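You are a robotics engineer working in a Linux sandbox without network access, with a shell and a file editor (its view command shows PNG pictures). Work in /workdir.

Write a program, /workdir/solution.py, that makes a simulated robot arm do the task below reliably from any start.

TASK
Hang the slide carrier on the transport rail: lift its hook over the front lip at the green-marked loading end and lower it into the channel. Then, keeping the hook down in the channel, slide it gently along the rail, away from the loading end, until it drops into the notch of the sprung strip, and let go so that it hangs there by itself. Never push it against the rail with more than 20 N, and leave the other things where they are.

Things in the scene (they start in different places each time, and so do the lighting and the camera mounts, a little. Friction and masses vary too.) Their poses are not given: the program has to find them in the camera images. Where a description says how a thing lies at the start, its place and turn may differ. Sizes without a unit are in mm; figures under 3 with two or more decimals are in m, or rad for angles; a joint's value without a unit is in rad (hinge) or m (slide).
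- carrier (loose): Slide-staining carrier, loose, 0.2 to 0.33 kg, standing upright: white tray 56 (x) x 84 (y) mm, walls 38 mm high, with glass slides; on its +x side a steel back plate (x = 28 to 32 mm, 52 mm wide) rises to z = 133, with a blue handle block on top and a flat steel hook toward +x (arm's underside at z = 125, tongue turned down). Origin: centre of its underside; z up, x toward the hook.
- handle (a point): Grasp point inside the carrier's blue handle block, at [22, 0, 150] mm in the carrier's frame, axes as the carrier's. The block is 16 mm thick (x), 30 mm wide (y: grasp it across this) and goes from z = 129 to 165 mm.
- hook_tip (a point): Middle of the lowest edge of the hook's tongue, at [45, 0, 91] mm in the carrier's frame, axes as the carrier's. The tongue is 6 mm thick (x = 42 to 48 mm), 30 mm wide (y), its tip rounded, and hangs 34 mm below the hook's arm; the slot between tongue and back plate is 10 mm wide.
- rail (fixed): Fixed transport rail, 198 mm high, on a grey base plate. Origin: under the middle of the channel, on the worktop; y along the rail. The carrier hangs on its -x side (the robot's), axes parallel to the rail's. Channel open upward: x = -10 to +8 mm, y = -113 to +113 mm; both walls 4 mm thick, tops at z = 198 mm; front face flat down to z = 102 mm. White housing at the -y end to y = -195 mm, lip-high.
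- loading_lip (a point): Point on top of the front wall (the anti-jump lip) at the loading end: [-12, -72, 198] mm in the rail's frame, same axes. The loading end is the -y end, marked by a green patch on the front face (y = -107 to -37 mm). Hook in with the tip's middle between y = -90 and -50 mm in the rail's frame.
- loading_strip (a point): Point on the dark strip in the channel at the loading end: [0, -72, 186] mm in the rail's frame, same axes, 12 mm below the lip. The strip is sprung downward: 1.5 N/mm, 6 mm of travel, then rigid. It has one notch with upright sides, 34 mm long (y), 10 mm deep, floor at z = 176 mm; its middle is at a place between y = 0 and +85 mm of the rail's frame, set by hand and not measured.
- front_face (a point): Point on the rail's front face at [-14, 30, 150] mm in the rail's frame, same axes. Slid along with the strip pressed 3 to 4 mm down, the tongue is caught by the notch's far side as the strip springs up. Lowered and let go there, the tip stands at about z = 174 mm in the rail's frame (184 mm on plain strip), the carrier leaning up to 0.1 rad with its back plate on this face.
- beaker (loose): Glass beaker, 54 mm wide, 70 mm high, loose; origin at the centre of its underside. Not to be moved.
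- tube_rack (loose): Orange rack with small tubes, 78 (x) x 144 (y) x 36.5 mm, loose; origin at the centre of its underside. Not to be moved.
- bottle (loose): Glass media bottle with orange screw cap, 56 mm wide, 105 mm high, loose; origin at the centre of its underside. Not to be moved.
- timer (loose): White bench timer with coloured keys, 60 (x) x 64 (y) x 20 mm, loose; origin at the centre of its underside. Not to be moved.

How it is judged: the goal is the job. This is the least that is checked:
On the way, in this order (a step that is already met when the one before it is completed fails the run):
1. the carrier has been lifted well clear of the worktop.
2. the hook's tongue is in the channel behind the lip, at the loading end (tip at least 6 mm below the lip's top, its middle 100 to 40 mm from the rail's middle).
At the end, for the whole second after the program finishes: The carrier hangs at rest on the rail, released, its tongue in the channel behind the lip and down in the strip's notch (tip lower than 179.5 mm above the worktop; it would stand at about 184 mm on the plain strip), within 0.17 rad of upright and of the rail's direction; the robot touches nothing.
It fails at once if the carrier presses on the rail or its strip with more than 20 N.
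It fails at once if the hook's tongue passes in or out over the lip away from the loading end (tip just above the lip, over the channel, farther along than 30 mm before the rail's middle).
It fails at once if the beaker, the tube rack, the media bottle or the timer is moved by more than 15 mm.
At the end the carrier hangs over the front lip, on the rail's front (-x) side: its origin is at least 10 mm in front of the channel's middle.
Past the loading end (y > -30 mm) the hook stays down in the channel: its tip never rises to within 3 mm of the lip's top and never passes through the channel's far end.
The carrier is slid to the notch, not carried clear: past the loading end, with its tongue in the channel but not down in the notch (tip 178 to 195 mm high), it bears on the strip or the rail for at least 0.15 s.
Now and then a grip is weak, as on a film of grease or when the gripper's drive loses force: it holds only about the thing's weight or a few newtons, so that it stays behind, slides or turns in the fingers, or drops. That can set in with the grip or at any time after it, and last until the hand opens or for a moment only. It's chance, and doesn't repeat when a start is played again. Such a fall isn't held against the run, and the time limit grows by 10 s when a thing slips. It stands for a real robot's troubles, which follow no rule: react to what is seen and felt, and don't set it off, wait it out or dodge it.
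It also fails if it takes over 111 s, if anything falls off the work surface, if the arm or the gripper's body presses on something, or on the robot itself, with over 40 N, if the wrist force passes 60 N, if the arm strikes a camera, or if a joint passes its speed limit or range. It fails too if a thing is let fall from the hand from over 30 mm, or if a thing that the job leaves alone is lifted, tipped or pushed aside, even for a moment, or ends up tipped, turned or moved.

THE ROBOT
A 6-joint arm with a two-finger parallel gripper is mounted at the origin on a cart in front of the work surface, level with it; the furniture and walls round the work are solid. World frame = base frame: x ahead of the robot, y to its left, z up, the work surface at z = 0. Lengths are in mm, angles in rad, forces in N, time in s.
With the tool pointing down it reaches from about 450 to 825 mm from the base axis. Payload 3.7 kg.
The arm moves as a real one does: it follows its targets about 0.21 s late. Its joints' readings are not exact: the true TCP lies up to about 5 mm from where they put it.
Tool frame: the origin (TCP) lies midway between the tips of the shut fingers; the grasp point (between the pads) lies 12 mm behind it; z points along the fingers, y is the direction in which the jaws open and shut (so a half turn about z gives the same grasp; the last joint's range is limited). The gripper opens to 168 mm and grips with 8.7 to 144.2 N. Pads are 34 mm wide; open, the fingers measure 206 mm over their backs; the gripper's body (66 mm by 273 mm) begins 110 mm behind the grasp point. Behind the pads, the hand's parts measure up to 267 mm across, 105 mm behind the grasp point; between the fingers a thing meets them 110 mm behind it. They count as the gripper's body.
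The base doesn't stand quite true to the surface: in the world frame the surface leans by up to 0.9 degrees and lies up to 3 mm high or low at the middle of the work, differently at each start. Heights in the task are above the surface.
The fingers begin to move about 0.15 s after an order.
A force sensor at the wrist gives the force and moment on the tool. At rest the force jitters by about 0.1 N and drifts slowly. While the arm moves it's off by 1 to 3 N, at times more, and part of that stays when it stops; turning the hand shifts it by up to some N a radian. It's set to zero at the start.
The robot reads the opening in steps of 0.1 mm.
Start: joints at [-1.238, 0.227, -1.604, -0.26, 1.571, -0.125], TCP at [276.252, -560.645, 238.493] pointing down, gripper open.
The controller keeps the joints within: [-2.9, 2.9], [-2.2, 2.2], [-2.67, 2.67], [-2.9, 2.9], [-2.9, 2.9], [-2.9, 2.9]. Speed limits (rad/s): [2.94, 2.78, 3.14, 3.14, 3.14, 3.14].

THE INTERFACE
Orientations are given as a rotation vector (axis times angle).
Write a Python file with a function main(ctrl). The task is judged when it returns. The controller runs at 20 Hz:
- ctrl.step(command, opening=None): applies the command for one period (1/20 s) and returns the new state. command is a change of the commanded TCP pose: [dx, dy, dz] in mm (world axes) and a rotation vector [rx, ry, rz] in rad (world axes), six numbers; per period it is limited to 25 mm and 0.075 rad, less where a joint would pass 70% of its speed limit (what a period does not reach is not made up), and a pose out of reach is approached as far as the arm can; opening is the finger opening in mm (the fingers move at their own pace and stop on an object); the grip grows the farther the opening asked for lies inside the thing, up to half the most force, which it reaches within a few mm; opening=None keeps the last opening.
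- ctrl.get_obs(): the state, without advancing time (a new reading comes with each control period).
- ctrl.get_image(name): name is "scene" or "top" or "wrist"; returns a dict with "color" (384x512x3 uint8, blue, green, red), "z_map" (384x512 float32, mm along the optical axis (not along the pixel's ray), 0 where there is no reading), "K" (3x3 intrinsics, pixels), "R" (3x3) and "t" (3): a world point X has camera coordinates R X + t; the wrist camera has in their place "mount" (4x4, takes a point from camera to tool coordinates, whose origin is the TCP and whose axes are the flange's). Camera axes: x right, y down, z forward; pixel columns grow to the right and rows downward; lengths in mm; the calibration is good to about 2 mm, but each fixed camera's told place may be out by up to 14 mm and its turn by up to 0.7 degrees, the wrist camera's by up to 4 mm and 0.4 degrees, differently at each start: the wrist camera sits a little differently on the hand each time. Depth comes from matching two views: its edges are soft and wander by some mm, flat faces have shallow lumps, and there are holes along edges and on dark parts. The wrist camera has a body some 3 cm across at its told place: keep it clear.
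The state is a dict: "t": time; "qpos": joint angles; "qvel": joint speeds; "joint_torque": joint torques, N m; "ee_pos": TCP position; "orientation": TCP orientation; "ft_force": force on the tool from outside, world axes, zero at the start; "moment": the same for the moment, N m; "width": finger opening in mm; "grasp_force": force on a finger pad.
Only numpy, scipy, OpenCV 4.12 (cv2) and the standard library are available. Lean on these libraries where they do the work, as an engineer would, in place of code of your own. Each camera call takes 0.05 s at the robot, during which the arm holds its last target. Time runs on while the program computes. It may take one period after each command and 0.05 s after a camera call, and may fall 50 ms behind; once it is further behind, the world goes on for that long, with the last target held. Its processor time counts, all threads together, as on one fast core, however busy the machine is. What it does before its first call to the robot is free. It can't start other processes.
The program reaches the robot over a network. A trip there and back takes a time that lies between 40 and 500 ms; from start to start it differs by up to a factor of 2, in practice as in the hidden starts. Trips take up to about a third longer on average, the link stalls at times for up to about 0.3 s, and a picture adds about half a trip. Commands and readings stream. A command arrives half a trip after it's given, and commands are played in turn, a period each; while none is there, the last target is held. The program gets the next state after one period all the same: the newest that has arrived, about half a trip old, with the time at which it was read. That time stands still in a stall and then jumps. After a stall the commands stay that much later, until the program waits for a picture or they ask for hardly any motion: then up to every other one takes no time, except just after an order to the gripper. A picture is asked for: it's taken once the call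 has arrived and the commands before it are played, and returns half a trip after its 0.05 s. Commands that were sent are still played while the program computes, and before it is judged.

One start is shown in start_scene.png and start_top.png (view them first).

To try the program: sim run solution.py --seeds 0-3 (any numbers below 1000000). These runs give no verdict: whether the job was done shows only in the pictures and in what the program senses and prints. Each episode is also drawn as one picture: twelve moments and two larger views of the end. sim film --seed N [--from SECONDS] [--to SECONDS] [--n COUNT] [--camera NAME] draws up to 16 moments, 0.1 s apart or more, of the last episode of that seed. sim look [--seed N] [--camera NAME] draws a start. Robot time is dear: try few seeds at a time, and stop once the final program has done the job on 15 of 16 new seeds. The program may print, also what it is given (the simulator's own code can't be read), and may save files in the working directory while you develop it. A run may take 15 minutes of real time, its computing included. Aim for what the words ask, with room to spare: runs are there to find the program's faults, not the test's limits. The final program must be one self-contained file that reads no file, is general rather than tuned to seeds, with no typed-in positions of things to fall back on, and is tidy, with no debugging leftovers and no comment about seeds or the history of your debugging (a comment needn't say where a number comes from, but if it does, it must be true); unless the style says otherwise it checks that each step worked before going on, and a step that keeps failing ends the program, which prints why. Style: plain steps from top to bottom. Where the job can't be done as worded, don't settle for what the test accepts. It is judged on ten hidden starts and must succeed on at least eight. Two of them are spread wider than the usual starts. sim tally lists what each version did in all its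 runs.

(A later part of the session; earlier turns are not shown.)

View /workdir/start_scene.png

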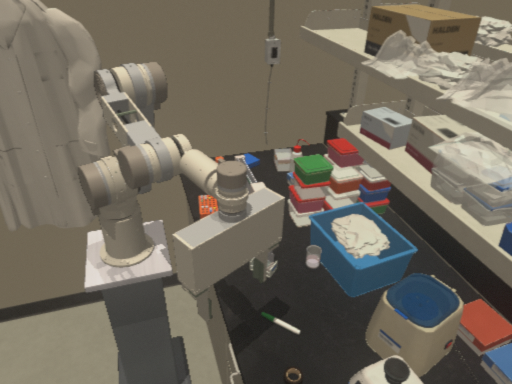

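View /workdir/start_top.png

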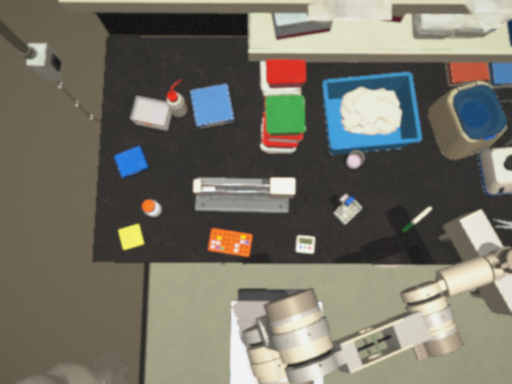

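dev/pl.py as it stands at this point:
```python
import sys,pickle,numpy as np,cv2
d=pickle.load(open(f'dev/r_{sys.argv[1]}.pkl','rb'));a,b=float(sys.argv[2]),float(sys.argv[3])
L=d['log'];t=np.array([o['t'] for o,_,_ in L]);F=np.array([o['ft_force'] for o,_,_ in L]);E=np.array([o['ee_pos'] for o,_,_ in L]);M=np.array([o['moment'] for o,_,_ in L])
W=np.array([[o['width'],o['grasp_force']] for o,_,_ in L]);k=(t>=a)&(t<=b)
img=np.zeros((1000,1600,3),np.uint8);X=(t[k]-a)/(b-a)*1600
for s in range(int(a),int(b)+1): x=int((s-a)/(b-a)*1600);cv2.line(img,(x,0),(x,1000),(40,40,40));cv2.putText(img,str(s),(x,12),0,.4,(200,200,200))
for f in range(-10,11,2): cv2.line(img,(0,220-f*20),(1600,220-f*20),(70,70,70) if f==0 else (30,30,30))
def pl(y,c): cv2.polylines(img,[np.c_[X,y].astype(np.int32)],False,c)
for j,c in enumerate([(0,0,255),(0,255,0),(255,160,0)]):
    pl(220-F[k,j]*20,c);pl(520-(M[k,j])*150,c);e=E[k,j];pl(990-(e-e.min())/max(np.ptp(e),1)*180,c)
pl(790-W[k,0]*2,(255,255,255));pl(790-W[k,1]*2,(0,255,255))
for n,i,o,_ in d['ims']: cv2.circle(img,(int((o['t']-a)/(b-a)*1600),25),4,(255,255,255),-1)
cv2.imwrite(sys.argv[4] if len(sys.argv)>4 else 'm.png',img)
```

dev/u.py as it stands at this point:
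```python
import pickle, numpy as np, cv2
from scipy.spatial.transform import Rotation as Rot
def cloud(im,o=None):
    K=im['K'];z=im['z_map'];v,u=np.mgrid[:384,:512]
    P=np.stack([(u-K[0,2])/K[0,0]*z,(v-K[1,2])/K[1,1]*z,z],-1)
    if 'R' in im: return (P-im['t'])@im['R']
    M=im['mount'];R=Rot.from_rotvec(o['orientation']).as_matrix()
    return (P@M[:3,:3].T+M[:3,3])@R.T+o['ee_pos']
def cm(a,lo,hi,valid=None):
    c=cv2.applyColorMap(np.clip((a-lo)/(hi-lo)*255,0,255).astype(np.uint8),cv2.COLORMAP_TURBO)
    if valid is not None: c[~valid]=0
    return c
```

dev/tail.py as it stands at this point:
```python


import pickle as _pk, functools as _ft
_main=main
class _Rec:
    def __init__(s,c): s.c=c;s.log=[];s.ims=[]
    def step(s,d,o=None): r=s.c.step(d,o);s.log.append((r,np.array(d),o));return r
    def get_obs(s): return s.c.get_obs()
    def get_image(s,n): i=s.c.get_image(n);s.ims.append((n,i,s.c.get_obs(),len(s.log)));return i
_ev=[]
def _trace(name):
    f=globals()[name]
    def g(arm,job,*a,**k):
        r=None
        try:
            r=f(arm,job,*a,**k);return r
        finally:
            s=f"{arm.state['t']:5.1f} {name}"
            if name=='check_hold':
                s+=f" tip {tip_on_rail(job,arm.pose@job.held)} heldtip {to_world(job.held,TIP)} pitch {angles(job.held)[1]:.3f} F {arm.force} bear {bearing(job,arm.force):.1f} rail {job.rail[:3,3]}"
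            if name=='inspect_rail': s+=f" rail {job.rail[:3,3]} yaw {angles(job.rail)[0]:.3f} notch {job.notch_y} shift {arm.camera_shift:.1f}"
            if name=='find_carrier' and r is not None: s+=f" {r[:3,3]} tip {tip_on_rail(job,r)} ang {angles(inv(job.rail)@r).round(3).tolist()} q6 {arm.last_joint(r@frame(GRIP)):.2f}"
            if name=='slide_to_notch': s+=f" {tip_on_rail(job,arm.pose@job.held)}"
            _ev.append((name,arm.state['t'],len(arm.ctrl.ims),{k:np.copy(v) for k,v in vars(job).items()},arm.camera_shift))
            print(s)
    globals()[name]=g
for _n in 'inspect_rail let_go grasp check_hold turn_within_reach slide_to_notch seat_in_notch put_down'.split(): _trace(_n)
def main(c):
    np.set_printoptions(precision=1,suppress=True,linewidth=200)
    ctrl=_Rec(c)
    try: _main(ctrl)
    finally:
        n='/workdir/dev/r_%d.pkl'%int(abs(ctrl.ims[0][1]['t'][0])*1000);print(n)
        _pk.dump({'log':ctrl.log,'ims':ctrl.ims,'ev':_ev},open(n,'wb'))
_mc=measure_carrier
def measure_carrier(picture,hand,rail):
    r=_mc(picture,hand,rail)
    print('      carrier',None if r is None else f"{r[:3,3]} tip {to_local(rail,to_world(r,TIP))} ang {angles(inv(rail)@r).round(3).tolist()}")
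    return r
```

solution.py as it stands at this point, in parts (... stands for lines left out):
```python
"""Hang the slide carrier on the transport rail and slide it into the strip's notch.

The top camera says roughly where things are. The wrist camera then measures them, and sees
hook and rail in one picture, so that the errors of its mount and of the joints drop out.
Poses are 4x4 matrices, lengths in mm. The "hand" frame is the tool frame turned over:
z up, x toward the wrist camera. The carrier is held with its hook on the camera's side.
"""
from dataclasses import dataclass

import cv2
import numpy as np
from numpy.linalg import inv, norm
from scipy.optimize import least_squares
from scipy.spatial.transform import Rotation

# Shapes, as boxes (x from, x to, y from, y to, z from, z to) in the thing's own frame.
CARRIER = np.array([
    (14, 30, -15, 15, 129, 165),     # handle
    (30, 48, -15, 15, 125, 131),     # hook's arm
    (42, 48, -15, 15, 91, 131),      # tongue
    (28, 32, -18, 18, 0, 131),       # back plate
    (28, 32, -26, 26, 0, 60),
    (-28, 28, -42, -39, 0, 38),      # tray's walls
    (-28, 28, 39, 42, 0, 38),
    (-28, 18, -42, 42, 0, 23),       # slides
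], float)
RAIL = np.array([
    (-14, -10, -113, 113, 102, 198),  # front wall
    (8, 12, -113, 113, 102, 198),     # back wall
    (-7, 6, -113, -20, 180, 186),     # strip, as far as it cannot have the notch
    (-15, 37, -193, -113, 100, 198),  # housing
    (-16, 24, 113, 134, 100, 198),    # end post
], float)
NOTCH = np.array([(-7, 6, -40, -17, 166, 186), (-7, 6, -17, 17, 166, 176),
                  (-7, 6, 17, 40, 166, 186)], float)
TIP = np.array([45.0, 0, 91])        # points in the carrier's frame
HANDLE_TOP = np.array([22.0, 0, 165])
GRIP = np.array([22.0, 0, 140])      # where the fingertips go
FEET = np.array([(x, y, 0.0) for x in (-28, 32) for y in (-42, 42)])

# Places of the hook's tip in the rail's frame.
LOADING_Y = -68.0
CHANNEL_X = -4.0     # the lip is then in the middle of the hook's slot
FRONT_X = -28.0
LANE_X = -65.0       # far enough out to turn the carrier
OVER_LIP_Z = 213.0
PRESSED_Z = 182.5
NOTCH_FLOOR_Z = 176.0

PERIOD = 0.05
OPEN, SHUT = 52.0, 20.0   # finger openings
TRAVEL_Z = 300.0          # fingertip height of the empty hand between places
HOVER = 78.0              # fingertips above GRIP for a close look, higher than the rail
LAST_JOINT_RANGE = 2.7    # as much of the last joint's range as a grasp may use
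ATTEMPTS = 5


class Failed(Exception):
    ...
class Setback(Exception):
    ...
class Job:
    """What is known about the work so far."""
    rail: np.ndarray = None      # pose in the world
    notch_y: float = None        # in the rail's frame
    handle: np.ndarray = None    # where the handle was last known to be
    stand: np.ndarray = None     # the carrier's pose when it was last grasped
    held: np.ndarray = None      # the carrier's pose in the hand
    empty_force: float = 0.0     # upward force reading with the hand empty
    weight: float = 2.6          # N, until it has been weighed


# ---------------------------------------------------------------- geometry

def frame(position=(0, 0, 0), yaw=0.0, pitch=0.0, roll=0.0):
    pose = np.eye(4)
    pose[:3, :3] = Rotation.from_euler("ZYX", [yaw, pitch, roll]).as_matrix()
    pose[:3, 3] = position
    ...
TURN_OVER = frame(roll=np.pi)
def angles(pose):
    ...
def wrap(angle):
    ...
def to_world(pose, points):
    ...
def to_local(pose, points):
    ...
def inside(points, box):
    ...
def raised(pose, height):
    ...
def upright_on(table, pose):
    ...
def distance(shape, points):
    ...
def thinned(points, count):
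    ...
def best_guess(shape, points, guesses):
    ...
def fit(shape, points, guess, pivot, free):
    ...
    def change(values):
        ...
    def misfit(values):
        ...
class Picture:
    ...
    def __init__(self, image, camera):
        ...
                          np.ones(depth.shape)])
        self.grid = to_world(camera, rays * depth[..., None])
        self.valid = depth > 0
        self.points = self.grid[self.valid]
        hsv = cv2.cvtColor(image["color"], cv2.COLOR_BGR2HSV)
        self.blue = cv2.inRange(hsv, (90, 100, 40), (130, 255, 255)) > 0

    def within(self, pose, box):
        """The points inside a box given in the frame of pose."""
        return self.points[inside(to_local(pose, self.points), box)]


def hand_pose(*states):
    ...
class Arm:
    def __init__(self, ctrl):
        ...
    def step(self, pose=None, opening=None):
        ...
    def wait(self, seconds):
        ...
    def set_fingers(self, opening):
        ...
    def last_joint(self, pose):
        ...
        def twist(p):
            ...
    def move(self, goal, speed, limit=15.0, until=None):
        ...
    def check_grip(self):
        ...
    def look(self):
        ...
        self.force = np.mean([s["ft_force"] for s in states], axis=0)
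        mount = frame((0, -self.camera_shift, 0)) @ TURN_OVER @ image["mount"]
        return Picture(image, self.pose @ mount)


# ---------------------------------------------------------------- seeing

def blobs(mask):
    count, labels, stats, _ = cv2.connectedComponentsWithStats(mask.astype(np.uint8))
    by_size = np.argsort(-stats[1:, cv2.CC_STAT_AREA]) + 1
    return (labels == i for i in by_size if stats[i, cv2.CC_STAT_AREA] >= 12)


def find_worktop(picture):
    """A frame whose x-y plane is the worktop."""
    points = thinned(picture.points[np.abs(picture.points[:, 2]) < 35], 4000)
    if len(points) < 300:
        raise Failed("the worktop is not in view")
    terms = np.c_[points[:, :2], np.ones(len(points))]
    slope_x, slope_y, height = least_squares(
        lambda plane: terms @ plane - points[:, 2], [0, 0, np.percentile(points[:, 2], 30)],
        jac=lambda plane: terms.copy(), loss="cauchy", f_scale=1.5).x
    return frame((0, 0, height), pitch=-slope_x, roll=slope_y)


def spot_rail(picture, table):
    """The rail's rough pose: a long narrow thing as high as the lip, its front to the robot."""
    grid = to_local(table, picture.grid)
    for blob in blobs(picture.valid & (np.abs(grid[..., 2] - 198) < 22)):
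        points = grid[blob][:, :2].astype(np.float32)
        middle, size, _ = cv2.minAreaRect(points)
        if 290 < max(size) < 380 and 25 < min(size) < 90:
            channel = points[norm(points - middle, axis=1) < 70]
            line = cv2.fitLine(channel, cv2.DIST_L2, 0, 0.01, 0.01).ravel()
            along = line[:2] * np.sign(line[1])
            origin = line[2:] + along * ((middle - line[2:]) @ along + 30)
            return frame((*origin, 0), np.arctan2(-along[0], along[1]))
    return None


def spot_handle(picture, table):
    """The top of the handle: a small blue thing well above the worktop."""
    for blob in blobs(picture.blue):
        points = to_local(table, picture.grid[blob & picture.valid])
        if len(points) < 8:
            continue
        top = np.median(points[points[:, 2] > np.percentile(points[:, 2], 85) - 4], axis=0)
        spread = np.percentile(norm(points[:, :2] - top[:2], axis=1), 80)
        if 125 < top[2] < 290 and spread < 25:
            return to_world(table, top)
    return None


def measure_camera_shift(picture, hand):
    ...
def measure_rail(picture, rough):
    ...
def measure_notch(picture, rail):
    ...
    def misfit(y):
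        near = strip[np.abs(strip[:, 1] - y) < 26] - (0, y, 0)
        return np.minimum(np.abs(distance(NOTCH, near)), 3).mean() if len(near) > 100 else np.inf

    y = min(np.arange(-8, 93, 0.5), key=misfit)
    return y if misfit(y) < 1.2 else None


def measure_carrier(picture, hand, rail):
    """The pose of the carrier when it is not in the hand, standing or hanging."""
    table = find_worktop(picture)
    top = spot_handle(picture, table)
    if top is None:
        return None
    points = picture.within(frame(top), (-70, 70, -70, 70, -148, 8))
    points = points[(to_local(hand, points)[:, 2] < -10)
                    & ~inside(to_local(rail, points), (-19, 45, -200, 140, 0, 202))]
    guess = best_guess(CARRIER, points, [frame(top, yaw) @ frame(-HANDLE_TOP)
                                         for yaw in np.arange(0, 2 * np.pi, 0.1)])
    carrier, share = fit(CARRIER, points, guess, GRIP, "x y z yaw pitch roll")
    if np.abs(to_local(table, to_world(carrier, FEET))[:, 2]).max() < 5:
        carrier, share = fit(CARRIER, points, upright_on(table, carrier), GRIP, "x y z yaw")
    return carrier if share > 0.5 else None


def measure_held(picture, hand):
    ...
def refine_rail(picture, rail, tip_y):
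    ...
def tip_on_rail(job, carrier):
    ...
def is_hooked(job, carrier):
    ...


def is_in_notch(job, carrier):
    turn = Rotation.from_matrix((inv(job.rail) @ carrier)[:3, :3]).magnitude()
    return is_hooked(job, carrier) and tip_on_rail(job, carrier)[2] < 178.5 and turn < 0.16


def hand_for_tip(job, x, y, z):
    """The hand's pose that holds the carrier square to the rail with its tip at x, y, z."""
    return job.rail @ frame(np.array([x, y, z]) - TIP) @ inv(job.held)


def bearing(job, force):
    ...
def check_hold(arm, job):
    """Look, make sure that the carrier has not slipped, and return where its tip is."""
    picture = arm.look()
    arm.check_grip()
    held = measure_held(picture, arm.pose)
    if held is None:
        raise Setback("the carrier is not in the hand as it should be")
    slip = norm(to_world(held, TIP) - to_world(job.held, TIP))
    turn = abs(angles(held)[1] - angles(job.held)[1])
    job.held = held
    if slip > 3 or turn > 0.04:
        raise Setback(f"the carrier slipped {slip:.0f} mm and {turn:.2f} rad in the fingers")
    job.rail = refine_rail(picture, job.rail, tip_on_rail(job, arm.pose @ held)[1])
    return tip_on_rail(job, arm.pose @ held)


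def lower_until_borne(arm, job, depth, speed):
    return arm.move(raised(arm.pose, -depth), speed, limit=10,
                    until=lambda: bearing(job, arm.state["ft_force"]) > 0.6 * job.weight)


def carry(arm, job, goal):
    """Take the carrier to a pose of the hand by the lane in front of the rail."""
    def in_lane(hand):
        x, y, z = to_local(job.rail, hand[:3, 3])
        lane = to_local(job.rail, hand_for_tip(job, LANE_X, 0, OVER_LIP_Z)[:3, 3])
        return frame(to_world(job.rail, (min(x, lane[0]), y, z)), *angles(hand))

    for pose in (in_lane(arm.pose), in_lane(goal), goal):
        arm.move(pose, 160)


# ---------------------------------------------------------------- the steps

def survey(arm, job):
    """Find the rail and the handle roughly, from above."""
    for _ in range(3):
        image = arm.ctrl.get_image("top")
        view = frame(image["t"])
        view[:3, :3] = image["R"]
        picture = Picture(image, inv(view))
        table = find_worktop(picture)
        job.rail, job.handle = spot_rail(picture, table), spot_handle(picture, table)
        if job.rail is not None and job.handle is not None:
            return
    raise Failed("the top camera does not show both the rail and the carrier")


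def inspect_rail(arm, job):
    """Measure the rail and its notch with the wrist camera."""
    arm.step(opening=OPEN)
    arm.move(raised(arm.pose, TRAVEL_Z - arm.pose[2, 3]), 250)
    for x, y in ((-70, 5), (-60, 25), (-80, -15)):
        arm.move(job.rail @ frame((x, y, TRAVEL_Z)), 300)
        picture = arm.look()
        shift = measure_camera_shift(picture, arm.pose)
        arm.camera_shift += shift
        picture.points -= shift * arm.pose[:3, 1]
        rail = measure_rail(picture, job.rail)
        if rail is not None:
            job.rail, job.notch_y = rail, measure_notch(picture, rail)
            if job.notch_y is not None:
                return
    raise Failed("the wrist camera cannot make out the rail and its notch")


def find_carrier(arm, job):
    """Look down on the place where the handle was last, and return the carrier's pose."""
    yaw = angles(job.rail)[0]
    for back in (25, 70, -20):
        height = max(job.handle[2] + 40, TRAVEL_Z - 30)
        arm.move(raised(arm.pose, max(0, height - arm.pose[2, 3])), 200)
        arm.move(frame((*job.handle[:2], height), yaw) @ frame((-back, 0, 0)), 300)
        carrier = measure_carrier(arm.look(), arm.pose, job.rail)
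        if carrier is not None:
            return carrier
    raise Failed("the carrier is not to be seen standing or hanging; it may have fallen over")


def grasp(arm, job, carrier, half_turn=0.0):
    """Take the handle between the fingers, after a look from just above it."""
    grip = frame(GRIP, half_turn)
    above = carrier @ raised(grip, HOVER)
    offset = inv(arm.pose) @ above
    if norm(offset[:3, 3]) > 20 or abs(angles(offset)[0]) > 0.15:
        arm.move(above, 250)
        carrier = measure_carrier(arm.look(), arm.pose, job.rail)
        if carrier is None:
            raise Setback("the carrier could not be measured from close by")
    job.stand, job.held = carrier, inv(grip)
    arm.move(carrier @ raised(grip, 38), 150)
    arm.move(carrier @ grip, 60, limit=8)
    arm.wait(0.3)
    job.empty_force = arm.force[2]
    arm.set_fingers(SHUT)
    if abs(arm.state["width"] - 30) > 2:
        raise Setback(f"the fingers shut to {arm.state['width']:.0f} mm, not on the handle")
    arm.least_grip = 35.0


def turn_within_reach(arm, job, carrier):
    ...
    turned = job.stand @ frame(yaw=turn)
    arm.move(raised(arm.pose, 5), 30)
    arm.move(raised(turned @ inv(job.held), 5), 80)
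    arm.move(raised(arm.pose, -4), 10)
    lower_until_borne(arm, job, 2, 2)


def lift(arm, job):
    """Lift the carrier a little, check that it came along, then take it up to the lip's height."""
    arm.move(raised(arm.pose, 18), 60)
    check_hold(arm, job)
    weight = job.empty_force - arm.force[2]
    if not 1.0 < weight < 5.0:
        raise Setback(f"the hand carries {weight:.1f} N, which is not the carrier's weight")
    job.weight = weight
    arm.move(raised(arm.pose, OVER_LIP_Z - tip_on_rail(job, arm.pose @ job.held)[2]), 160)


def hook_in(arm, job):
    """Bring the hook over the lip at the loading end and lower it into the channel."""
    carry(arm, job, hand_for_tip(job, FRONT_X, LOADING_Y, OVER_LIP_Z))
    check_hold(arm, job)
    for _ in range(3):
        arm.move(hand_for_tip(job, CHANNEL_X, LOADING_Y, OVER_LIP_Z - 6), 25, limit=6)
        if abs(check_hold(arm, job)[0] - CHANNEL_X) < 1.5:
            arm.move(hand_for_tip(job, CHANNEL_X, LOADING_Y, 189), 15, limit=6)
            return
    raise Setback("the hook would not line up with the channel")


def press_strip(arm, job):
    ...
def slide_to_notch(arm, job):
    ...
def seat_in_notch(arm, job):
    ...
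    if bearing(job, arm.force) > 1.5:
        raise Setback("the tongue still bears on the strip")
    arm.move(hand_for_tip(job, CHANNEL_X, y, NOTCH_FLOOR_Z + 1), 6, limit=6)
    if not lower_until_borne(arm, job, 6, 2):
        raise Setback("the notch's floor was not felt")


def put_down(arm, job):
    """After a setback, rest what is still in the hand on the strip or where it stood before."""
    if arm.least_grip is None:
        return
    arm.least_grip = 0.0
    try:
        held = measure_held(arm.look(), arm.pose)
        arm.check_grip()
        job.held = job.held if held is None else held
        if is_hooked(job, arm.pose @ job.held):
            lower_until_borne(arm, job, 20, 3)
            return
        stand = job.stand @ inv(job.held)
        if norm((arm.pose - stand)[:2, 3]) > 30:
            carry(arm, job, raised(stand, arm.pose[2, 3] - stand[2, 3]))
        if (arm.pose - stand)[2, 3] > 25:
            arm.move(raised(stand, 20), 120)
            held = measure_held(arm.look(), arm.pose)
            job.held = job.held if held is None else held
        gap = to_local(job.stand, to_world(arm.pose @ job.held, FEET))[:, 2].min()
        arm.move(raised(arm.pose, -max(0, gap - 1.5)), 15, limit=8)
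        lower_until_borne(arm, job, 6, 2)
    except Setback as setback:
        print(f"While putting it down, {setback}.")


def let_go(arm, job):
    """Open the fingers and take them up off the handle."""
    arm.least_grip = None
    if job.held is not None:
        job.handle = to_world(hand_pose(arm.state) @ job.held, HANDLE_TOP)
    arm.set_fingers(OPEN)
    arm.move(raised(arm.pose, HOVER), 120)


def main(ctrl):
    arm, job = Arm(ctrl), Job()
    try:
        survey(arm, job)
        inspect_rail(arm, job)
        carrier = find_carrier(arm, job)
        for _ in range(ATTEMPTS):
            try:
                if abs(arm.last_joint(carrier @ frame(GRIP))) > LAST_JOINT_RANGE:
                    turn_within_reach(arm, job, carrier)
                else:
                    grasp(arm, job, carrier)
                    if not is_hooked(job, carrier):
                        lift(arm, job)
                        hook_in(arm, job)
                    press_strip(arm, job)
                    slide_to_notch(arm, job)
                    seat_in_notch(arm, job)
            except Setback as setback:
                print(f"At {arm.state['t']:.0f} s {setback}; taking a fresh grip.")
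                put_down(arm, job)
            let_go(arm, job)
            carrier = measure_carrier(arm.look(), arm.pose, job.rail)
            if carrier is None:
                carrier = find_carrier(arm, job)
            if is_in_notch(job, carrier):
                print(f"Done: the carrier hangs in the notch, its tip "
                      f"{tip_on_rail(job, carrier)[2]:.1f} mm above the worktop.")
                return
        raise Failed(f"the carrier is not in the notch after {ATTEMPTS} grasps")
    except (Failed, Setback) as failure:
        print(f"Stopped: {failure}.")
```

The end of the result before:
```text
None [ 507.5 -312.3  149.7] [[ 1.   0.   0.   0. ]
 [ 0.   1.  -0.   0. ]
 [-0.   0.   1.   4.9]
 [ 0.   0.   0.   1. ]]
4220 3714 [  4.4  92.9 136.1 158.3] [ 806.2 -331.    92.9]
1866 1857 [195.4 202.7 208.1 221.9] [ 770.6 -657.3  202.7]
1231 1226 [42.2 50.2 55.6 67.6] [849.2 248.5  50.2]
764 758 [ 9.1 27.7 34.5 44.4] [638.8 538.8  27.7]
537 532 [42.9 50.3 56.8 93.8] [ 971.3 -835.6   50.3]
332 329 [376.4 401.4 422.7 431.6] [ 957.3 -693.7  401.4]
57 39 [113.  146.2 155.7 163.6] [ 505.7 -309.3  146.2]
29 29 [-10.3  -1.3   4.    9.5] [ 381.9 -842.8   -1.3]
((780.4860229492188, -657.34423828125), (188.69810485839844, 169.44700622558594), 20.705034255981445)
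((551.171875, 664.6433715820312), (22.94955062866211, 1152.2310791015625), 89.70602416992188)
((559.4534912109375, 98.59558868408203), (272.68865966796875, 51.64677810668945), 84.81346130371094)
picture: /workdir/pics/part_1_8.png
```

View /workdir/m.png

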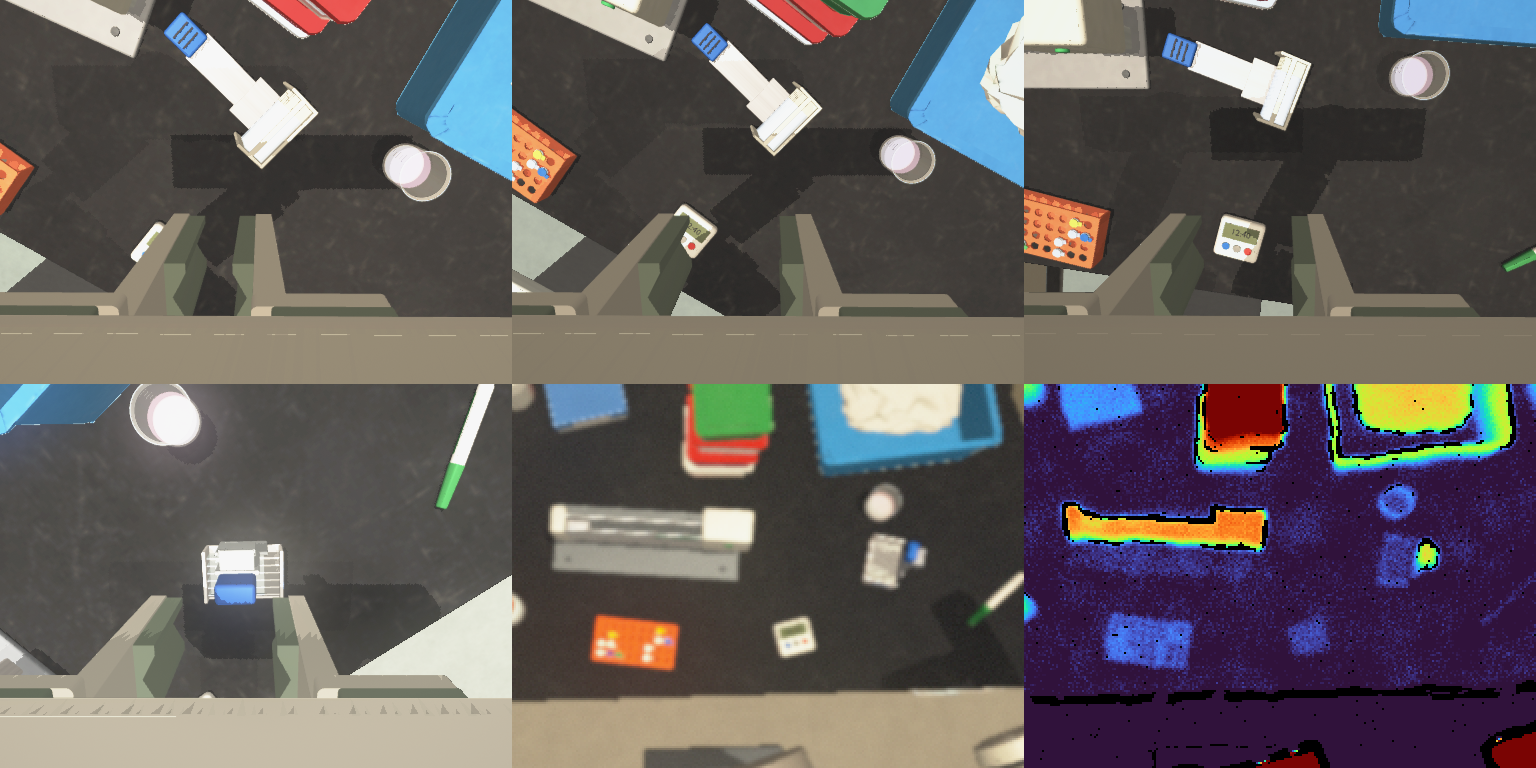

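```bash
cd /workdir; python3 dev/pl.py 88021 15 25 a.png; python3 dev/pl.py 64043 15 25 b.png; python3 - <<'E'
import sys,pickle,glob;sys.path.insert(0,'.');sys.path.insert(0,'dev')
from solution import *
from u import cm
cv2.imwrite('m.png',np.hstack([cv2.resize(cv2.imread(f),None,fx=.6,fy=.6,interpolation=cv2.INTER_AREA) for f in('a.png','b.png')]))
out=[]
for f in sorted(glob.glob('dev/r_*.pkl')):
    d=pickle.load(open(f,'rb'));W=[x for x in d['ims'] if x[0]=='wrist']
    if len(W)<3: continue
    for n,im,o,_ in (W[0],W[2] if f[6:11] in('80951','86006') else W[1]):
        H=hand_pose(o);p=Picture(im,H@TURN_OVER@im['mount']);g=to_local(find_worktop(p),p.grid)[...,2]
        m=cv2.morphologyEx((p.valid&(g>13)&(g<150)).astype(np.uint8),cv2.MORPH_OPEN,np.ones((5,5)))>0
        c=im['color']//2;c[m]=cm(g,0,100)[m];out.append(cv2.resize(c,None,fx=.75,fy=.75))
while len(out)%4: out.append(out[0]*0)
cv2.imwrite('m2.png',np.vstack([np.hstack(out[i:i+4]) for i in range(0,len(out),4)]))
E
```

View /workdir/m.png

View /workdir/m2.png

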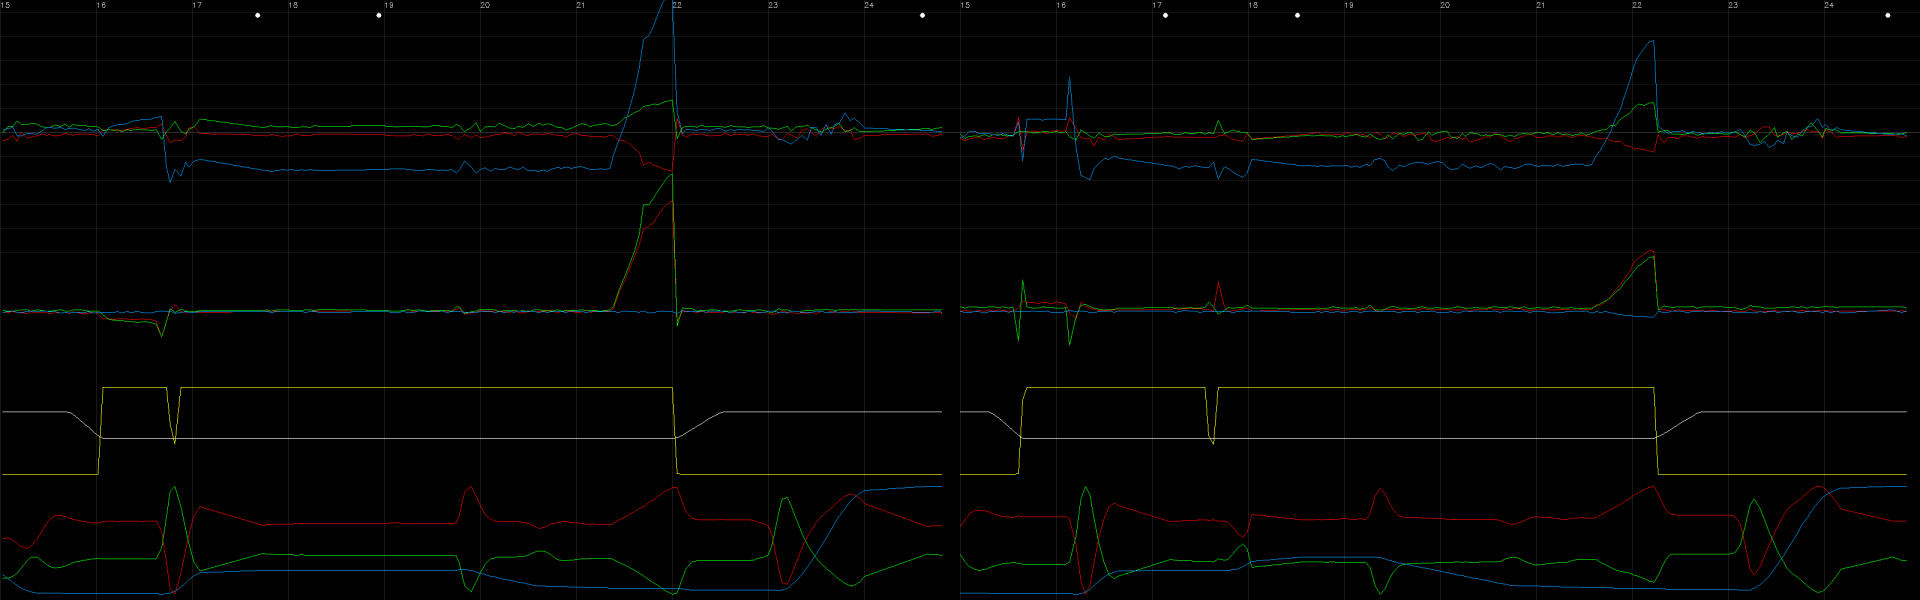

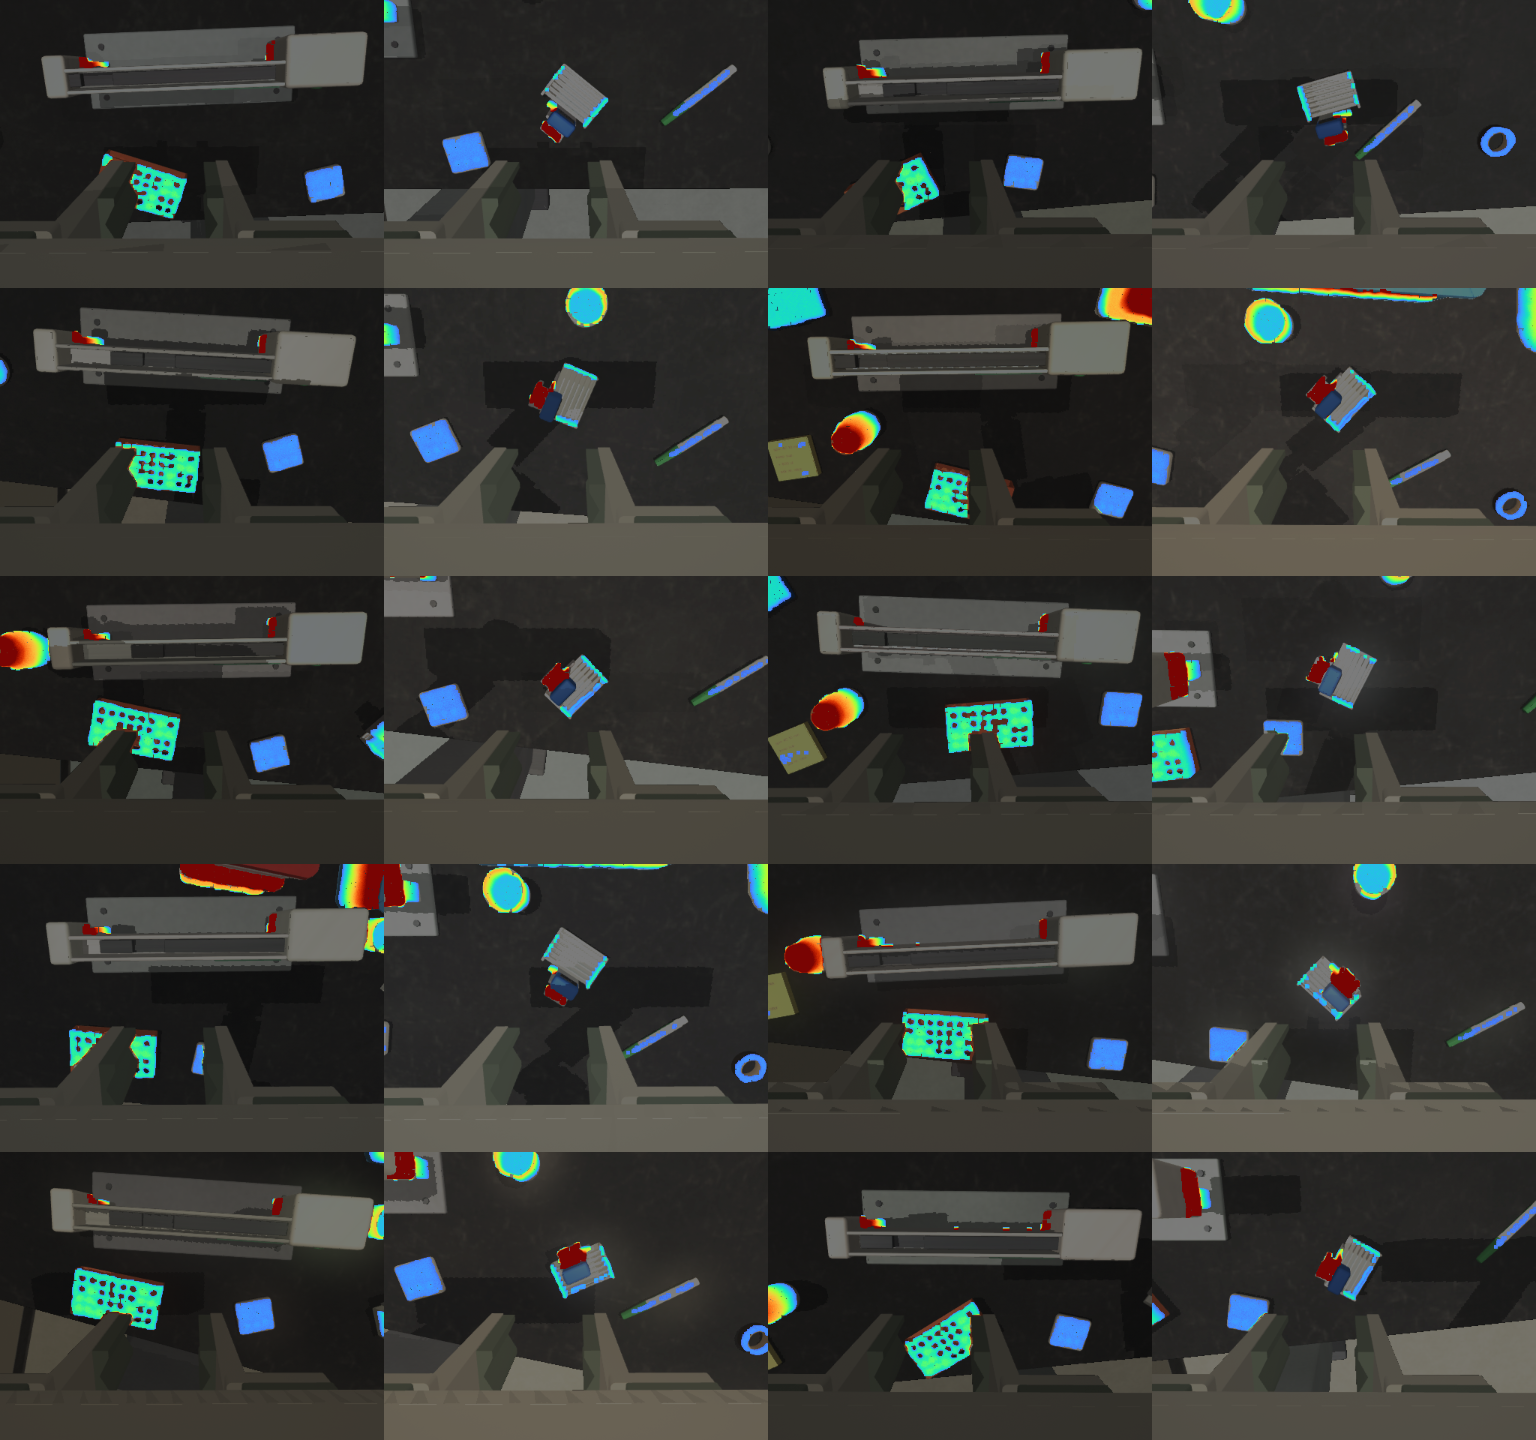

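```bash
cd /workdir; python3 - <<'E'
import re
s=open('solution.py').read()
def rep(a,b):
    global s
    assert s.count(a)==1,(a,s.count(a)); s=s.replace(a,b)
def func(name,new):
    global s
    m=re.search(r'^def %s\(.*?(?=\n\n\n|\Z)'%name,s,re.S|re.M); s=s[:m.start()]+new.strip('\n')+s[m.end():]
rep("from dataclasses import dataclass\n","from dataclasses import dataclass, field\n")
rep("from scipy.spatial.transform","from scipy.spatial import cKDTree\nfrom scipy.spatial.transform")
rep("""FRONT_X = -28.0
LANE_X = -65.0       # far enough out to turn the carrier
""","""FRONT_X = -40.0      # the tray is then still clear of the base plate
""")
rep("PERIOD = 0.05\n","""RAIL_SPACE = (-22, 45, -202, 140, -20, 203)   # a box round the rail, in its frame
SWEEP = 66.0              # the carrier's reach from the axis of the hand
LANE_X = -98.0            # the hand's way along the rail, with room to turn the carrier
PERIOD = 0.05
""")
rep("""    weight: float = 2.6          # N, until it has been weighed
""","""    weight: float = 2.6          # N, until it has been weighed
    clutter: list = field(default_factory=list)   # points on other things, in the rail's frame
""")
func('blobs','''
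def blobs(mask):
    """The connected parts of a mask that lie wholly in the image, largest first."""
    _, labels, stats, _ = cv2.connectedComponentsWithStats(mask.astype(np.uint8))
    cut = set(np.concatenate([labels[0], labels[-1], labels[:, 0], labels[:, -1]]))
    areas = stats[:, cv2.CC_STAT_AREA]
    return [labels == i for i in np.argsort(-areas) if i > 0 and i not in cut and areas[i] >= 12]
''')
func('spot_rail','''
def spot_rail(picture, table):
    """The rail's rough pose: where its outline best matches a map of what is lip-high."""
    cell, half = 5, 48
    points = to_local(table, picture.points)
    points = points[np.abs(points[:, 2] - 195) < 32]
    xs, ys = np.arange(100, 1100, cell), np.arange(-800, 800, cell)
    high = (np.histogram2d(points[:, 0], points[:, 1], (xs, ys))[0] > 0).astype(np.float32)
    x, y = np.mgrid[-half:half + 1, -half:half + 1] * cell
    gap = distance(RAIL, np.c_[x.ravel(), y.ravel(), np.full(x.size, 186)]).reshape(x.shape)
    outline = np.select([gap < 5, gap < 30], [1.0, -0.5]).astype(np.float32)
    matches = []
    for yaw in np.arange(-0.9, 0.9, 0.025):
        turn = cv2.getRotationMatrix2D((half, half), np.degrees(yaw), 1)
        scores = cv2.matchTemplate(high, cv2.warpAffine(outline, turn, x.shape), cv2.TM_CCORR)
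        _, score, _, (column, row) = cv2.minMaxLoc(scores)
        matches.append((score, xs[row + half] + cell / 2, ys[column + half] + cell / 2, yaw))
    score, x, y, yaw = max(matches)
    return frame((x, y, 0), yaw) if score > 0.45 * np.sum(outline > 0) else None
''')
func('spot_handle','''
def spot_handle(picture, table, near, within):
    """The top of the handle: a small blue thing well above the worktop, not far from near."""
    for blob in blobs(picture.blue):
        points = to_local(table, picture.grid[blob & picture.valid])
        if len(points) < 8:
            continue
        top = np.median(points[points[:, 2] > np.percentile(points[:, 2], 85) - 4], axis=0)
        spread = np.percentile(norm(points[:, :2] - top[:2], axis=1), 80)
        if 125 < top[2] < 290 and spread < 25 and norm(top[:2] - near[:2]) < within:
            return to_world(table, top)
    return None


def spot_clutter(picture, rail):
    """Points on the things that stand about, but not on the rail, in the rail's frame."""
    height = to_local(find_worktop(picture), picture.grid)[..., 2]
    mask = (picture.valid & (height > 13) & (height < 150)).astype(np.uint8)
    solid = cv2.morphologyEx(mask, cv2.MORPH_OPEN, np.ones((5, 5), np.uint8)) > 0
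    points = np.c_[to_local(rail, picture.grid[solid])[:, :2], height[solid]]
    return points[~inside(points, RAIL_SPACE)]
''')
func('measure_carrier','''
def measure_carrier(picture, hand, job, within):
    """The pose of the carrier, standing or hanging, near where its handle was last."""
    table = find_worktop(picture)
    top = spot_handle(picture, table, job.handle, within)
    if top is None:
        return None
    points = picture.within(frame(top), (-70, 70, -70, 70, -148, 8))
    points = points[(to_local(hand, points)[:, 2] < -10)
                    & ~inside(to_local(job.rail, points), RAIL_SPACE)]
    guess = best_guess(CARRIER, points, [frame(top, yaw) @ frame(-HANDLE_TOP)
                                         for yaw in np.arange(0, 2 * np.pi, 0.1)])
    carrier, share = fit(CARRIER, points, guess, GRIP, "x y z yaw pitch roll")

    # What it rests on fixes some of its angles better than the picture does.
    yaw, pitch, roll = angles(inv(job.rail) @ carrier)
    if np.abs(to_local(table, to_world(carrier, FEET))[:, 2]).max() < 5:
        carrier, share = fit(CARRIER, points, upright_on(table, carrier), GRIP, "x y z yaw")
    elif is_hooked(job, carrier) and max(abs(yaw), abs(roll)) < 0.06:
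        guess = job.rail @ frame(tip_on_rail(job, carrier), pitch=pitch) @ frame(-TIP)
        carrier, share = fit(CARRIER, points, guess, GRIP, "x y z pitch")
    if share < 0.6 or max(abs(pitch), abs(roll)) > 0.35:
        return None
    job.handle = to_world(carrier, HANDLE_TOP)
    return carrier
''')
func('hand_for_tip','''
def carrier_at(job, x, y, z):
    """The carrier's pose when it is square to the rail with its tip at x, y, z."""
    return job.rail @ frame(np.array([x, y, z]) - TIP)


def hand_for_tip(job, x, y, z):
    return carrier_at(job, x, y, z) @ inv(job.held)
''')
func('carry','''
def carry(arm, job, goal):
    """Take the carrier to goal by the lane in front of the rail.

    It travels only just above the clutter, so that it cannot fall far.
    """
    def grip(carrier):
        return to_local(job.rail, to_world(carrier, GRIP))

    def in_lane(carrier):
        return frame(job.rail[:3, 0] * min(0, LANE_X - grip(carrier)[0])) @ carrier

    start = arm.pose @ job.held
    corners = [grip(pose)[:2] for pose in (start, in_lane(start), in_lane(goal), goal)]
    route = cKDTree(np.vstack([np.linspace(a, b, 60) for a, b in zip(corners, corners[1:])]))
    clutter = np.vstack(job.clutter)
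    in_the_way = clutter[route.query(clutter[:, :2])[0] < SWEEP + 10]
    height = min(in_the_way[:, 2].max(initial=10) + 22, OVER_LIP_Z - TIP[2])

    def lack(carrier):
        return height - to_local(job.rail, to_world(carrier, FEET))[:, 2].min()

    for carrier in (raised(start, max(0, lack(start))),
                    raised(in_lane(start), max(0, lack(start))),
                    raised(in_lane(start), lack(start)),
                    raised(in_lane(goal), lack(goal)),
                    raised(goal, max(0, lack(goal))),
                    goal):
        if norm((carrier @ inv(job.held) - arm.pose)[:3, 3]) > 3:
            arm.move(carrier @ inv(job.held), 140)
''')
rep("job.rail, job.handle = spot_rail(picture, table), spot_handle(picture, table)","job.rail = spot_rail(picture, table)\n        job.handle = spot_handle(picture, table, near=np.zeros(2), within=830)")
rep("""        picture.points -= shift * arm.pose[:3, 1]
""","""        picture.shift(-shift * arm.pose[:3, 1])
""")
rep("""    def within(self, pose, box):""","""    def shift(self, offset):
        self.grid += offset
        self.points += offset

    def within(self, pose, box):""")
rep("""            if job.notch_y is not None:
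""","""            if job.notch_y is not None:
                job.clutter.append(spot_clutter(picture, rail))
""")
rep("""        carrier = measure_carrier(arm.look(), arm.pose, job.rail)
        if carrier is not None:
            return carrier
""","""        picture = arm.look()
        carrier = measure_carrier(picture, arm.pose, job, within=200)
        if carrier is not None:
            clutter = spot_clutter(picture, job.rail)
            own = inside(to_local(inv(job.rail) @ carrier, clutter), (-38, 58, -52, 52, -20, 200))
            job.clutter.append(clutter[~own])
            return carrier
""")
rep("""        carrier = measure_carrier(arm.look(), arm.pose, job.rail)
        if carrier is None:
            raise""","""        carrier = measure_carrier(arm.look(), arm.pose, job, within=25)
        if carrier is None:
            raise""")
rep("carrier = measure_carrier(arm.look(), arm.pose, job.rail)","carrier = measure_carrier(arm.look(), arm.pose, job, within=40)")
func('lift','''
def lift(arm, job):
    """Lift the carrier a little, and check by sight and by weight that it came along."""
    arm.move(raised(arm.pose, 18), 50)
    check_hold(arm, job)
    weight = job.empty_force - arm.force[2]
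    if not 1.0 < weight < 5.0:
        raise Setback(f"the hand carries {weight:.1f} N, which is not the carrier's weight")
    job.weight = weight
''')
rep("carry(arm, job, hand_for_tip(job, FRONT_X","carry(arm, job, carrier_at(job, FRONT_X")
func('put_down','''
def put_down(arm, job):
    """After a setback, rest what is still in the hand on the strip or where it stood before."""
    def carrier_now():
        held = measure_held(arm.look(), arm.pose)
        arm.check_grip()
        job.held = job.held if held is None else held
        return arm.pose @ job.held

    arm.least_grip = 0.0
    carrier = carrier_now()
    tip = tip_on_rail(job, carrier)
    if is_hooked(job, carrier) or inside(tip, (-7.5, 5, -100, -40, 190, 230)):
        arm.move(raised(arm.pose, min(0, 189 - tip[2])), 10, limit=6)
        lower_until_borne(arm, job, 18, 4)
        return
    if inside(tip, (-20, 0, -100, -40, 170, 204)):
        arm.move(raised(arm.pose, 204 - tip[2]), 10, limit=8)
    if norm((carrier - job.stand)[:3, 3]) > 25:
        carry(arm, job, raised(job.stand, 15))
        carrier = carrier_now()
    gap = to_local(job.stand, to_world(carrier, FEET))[:, 2].min()
    arm.move(raised(arm.pose, min(0, 1.5 - gap)), 15, limit=8)
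    lower_until_borne(arm, job, 6, 1.5)


def recover(arm, job):
    """Put the carrier down if it is in the hand. It may drop out on the way."""
    for _ in range(3):
        if arm.least_grip is None or arm.state["width"] < 26:
            return
        try:
            put_down(arm, job)
            return
        except Setback as setback:
            print(f"While it was being put down, {setback}.")
    if arm.state["width"] >= 26:
        raise Failed("the carrier cannot be put down")
''')
rep("""                put_down(arm, job)
            let_go""","""                recover(arm, job)
            let_go""")
rep("""    arm.least_grip = None
    if job.held is not None:
        job.handle = to_world(hand_pose(arm.state) @ job.held, HANDLE_TOP)
""","""    if arm.least_grip is not None:
        job.handle = to_world(hand_pose(arm.state) @ job.held, HANDLE_TOP)
    arm.least_grip = None
""")
open('solution.py','w').write(s)
t=open('dev/tail.py').read()
t=t.replace("def measure_carrier(picture,hand,rail):\n    r=_mc(picture,hand,rail)","def measure_carrier(picture,hand,job,within):\n    r=_mc(picture,hand,job,within);rail=job.rail").replace("{k:np.copy(v) for k,v in vars(job).items()}","{k:np.copy(v) for k,v in vars(job).items() if k!='clutter'}").replace("put_down'.split()","put_down carry'.split()")
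open('dev/tail.py','w').write(t)
E
cat > dev/a7.py <<'E'
import sys,pickle,glob,time;sys.path.insert(0,'.')
import solution as S
from solution import *
np.set_printoptions(linewidth=200,suppress=True,precision=1)
F=S.fit;sh=[]
def fit2(*a):
    r=F(*a);sh.append(round(float(r[1]),2));return r
S.fit=fit2
for f in sorted(glob.glob('dev/r_*.pkl')):
    d=pickle.load(open(f,'rb'));im=d['ims'][0][1];v=frame(im['t']);v[:3,:3]=im['R'];t0=time.process_time();p=Picture(im,inv(v));t=find_worktop(p)
    r=spot_rail(p,t);h=spot_handle(p,t,np.zeros(2),830);print(f,r[:2,3],round(angles(r)[0],3),h,round(time.process_time()-t0,2))
    W=[x for x in d['ims'] if x[0]=='wrist']
    if len(W)<3: continue
    pic=lambda k:(Picture(W[k][1],hand_pose(W[k][2])@frame((0,-d['ev'][0][4],0))@TURN_OVER@W[k][1]['mount']),hand_pose(W[k][2]))
    p,H=pic(0);sh.clear();rail=measure_rail(p,r);print('   rail',rail[:3,3],round(angles(rail)[0],3),sh,measure_notch(p,rail),'plate',np.percentile(to_local(rail,p.within(rail,(-80,-20,-60,60,7,13)))[:,0],1))
    job=Job(rail=rail,handle=h);k0=2 if f[6:11] in('80951','86006') else 1
    for k in (k0,k0+1,-1):
        p,H=pic(k);sh.clear()
        if k==-1: job.handle=H[:3,3]
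        c=measure_carrier(p,H,job,200);print('   ',sh,None if c is None else (tip_on_rail(job,c),angles(inv(rail)@c).round(3).tolist()))
E
OMP_NUM_THREADS=1 python3 dev/a7.py
```

```text
dev/r_39029.pkl [552.5 107.5] 0.0 [ 427.4 -296.6  169.7] 0.21
   rail [551.2 113.9   8.7] -0.002 [0.81] 84.0 plate -51.98208969509208
    [0.76, 0.75] (array([-143.7, -394.3,   92.8]), [2.462, 0.003, 0.002])
    [0.77, 0.76] (array([-142.6, -394.8,   92.9]), [2.46, 0.004, 0.0])
    [0.79, 0.79] (array([ -4. ,  85.9, 174.6]), [0.0, -0.061, -0.0])
dev/r_49207.pkl [542.5  42.5] -0.075 [ 488.2 -417.5  154.4] 0.14
   rail [536.2  40.3   4.7] -0.069 [0.85] 25.5 plate -53.239361175192094
    [0.74, 0.71] (array([ -46.7, -465.5,   91.5]), [-2.877, -0.001, 0.003])
    [0.79, 0.8] (array([ -45. , -465.8,   92.3]), [-2.869, 0.011, 0.003])
    [0.82, 0.82] (array([ -5.6,  25.1, 175. ]), [0.0, -0.058, -0.0])
dev/r_64043.pkl [547.5 117.5] 0.075 [ 507.3 -287.4  156.3] 0.2
   rail [551.8 133.8   2.4] 0.071 [0.86] 8.5 plate -53.168018216855394
    [0.81, 0.8] (array([ -60.7, -381.8,   93.3]), [1.193, 0.002, -0.001])
    [0.81, 0.81] (array([ -62. , -381.6,   93.7]), [1.194, 0.006, -0.004])
    [0.81, 0.81] (array([ -6.1,   9.4, 174.8]), [-0.0, -0.055, 0.0])
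dev/r_66797.pkl [582.5 262.5] 0.15 [ 550.2 -349.1  169.4] 0.18
   rail [586.2 270.9   3.4] 0.157 [0.82] 75.0 plate -52.07628247453927
    [0.8, 0.78] (array([-111.7, -590.1,   90.4]), [0.819, 0.004, -0.002])
    [0.79, 0.79] (array([-111. , -589.7,   91. ]), [0.826, 0.001, -0.006])
    [] None
dev/r_69495.pkl [552.5 157.5] -0.1 [ 507.5 -312.3  149.7] 0.17
dev/r_76061.pkl [507.5 127.5] 0.125 [ 411.  -239.2  154.2] 0.19
   rail [515.2 130.9   2. ] 0.118 [0.87] 1.0 plate -53.270964162560794
    [0.82, 0.81] (array([-121.8, -338.4,   92. ]), [0.783, 0.002, -0.003])
    [0.79, 0.79] (array([-123.9, -335. ,   92. ]), [0.812, 0.002, -0.003])
    [0.8, 0.79] (array([ -5.1,   0.1, 175.1]), [-0.0, -0.062, 0.0])
dev/r_80076.pkl [517.5 227.5] -0.125 [ 481.8 -146.9  147.8] 0.17
   rail [532.7 225.2   2.4] -0.121 [0.82] 52.0 plate -52.590187770510674
    [0.77, 0.76] (array([  22.4, -355.5,   92.7]), [1.122, 0.002, -0.002])
    [0.8, 0.79] (array([  21.1, -355. ,   93. ]), [1.125, 0.005, -0.004])
    [0.8, 0.81] (array([ -5.1,  51.6, 174.8]), [-0.0, -0.06, 0.0])
dev/r_80951.pkl [602.5  42.5] 0.1 [ 540.9 -345.6  162.1] 0.19
   rail [597.9  47.    6.7] 0.115 [0.84] 32.5 plate -53.038930999072
    [0.75, 0.74] (array([-122. , -370.5,   93.8]), [2.552, 0.0, 0.002])
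    [0.76, 0.75] (array([-120. , -369.9,   94. ]), [2.558, 0.004, -0.001])
    [0.84, 0.84] (array([ -5.6,  32.4, 174.4]), [-0.0, -0.058, 0.0])
dev/r_82657.pkl [507.5 212.5] 0.15 [ 495.8 -243.1  165.9] 0.17
   rail [495.8 209.7   3.6] 0.15 [0.83] 61.0 plate -53.053241999617015
    [0.8, 0.8] (array([ -65.6, -470.6,   92.5]), [-0.781, -0.003, -0.001])
    [0.78, 0.79] (array([ -65.6, -471.4,   92.4]), [-0.776, -0.004, -0.004])
    [0.78, 0.79] (array([ -65.6, -471.4,   92.4]), [-0.776, -0.004, -0.004])
dev/r_86006.pkl [492.5  67.5] 0.225 [ 472.  -334.8  150. ] 0.17
   rail [506.1  47.    3.7] 0.219 [0.84] 26.5 plate -52.37995361881374
    [0.82, 0.82] (array([ -95.7, -374.5,   92.5]), [0.425, 0.002, -0.002])
    [0.79, 0.78] (array([ -94.9, -376.2,   92.7]), [0.4, 0.002, -0.003])
    [0.82, 0.82] (array([ -6.3,  25.8, 174.4]), [-0.0, -0.054, -0.0])
dev/r_88021.pkl [562.5 127.5] -0.125 [ 430.9 -221.1  161.7] 0.17
   rail [548.3 121.4   2.1] -0.13 [0.82] 50.5 plate -53.35925694658539
    [0.81, 0.78] (array([ -69.2, -343.2,   90.9]), [1.074, 0.001, -0.003])
    [0.8, 0.81] (array([ -67.3, -344.5,   91.1]), [1.066, -0.0, -0.005])
    [0.82, 0.81] (array([ -5.8,  51.7, 174.8]), [0.0, -0.057, 0.0])
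```

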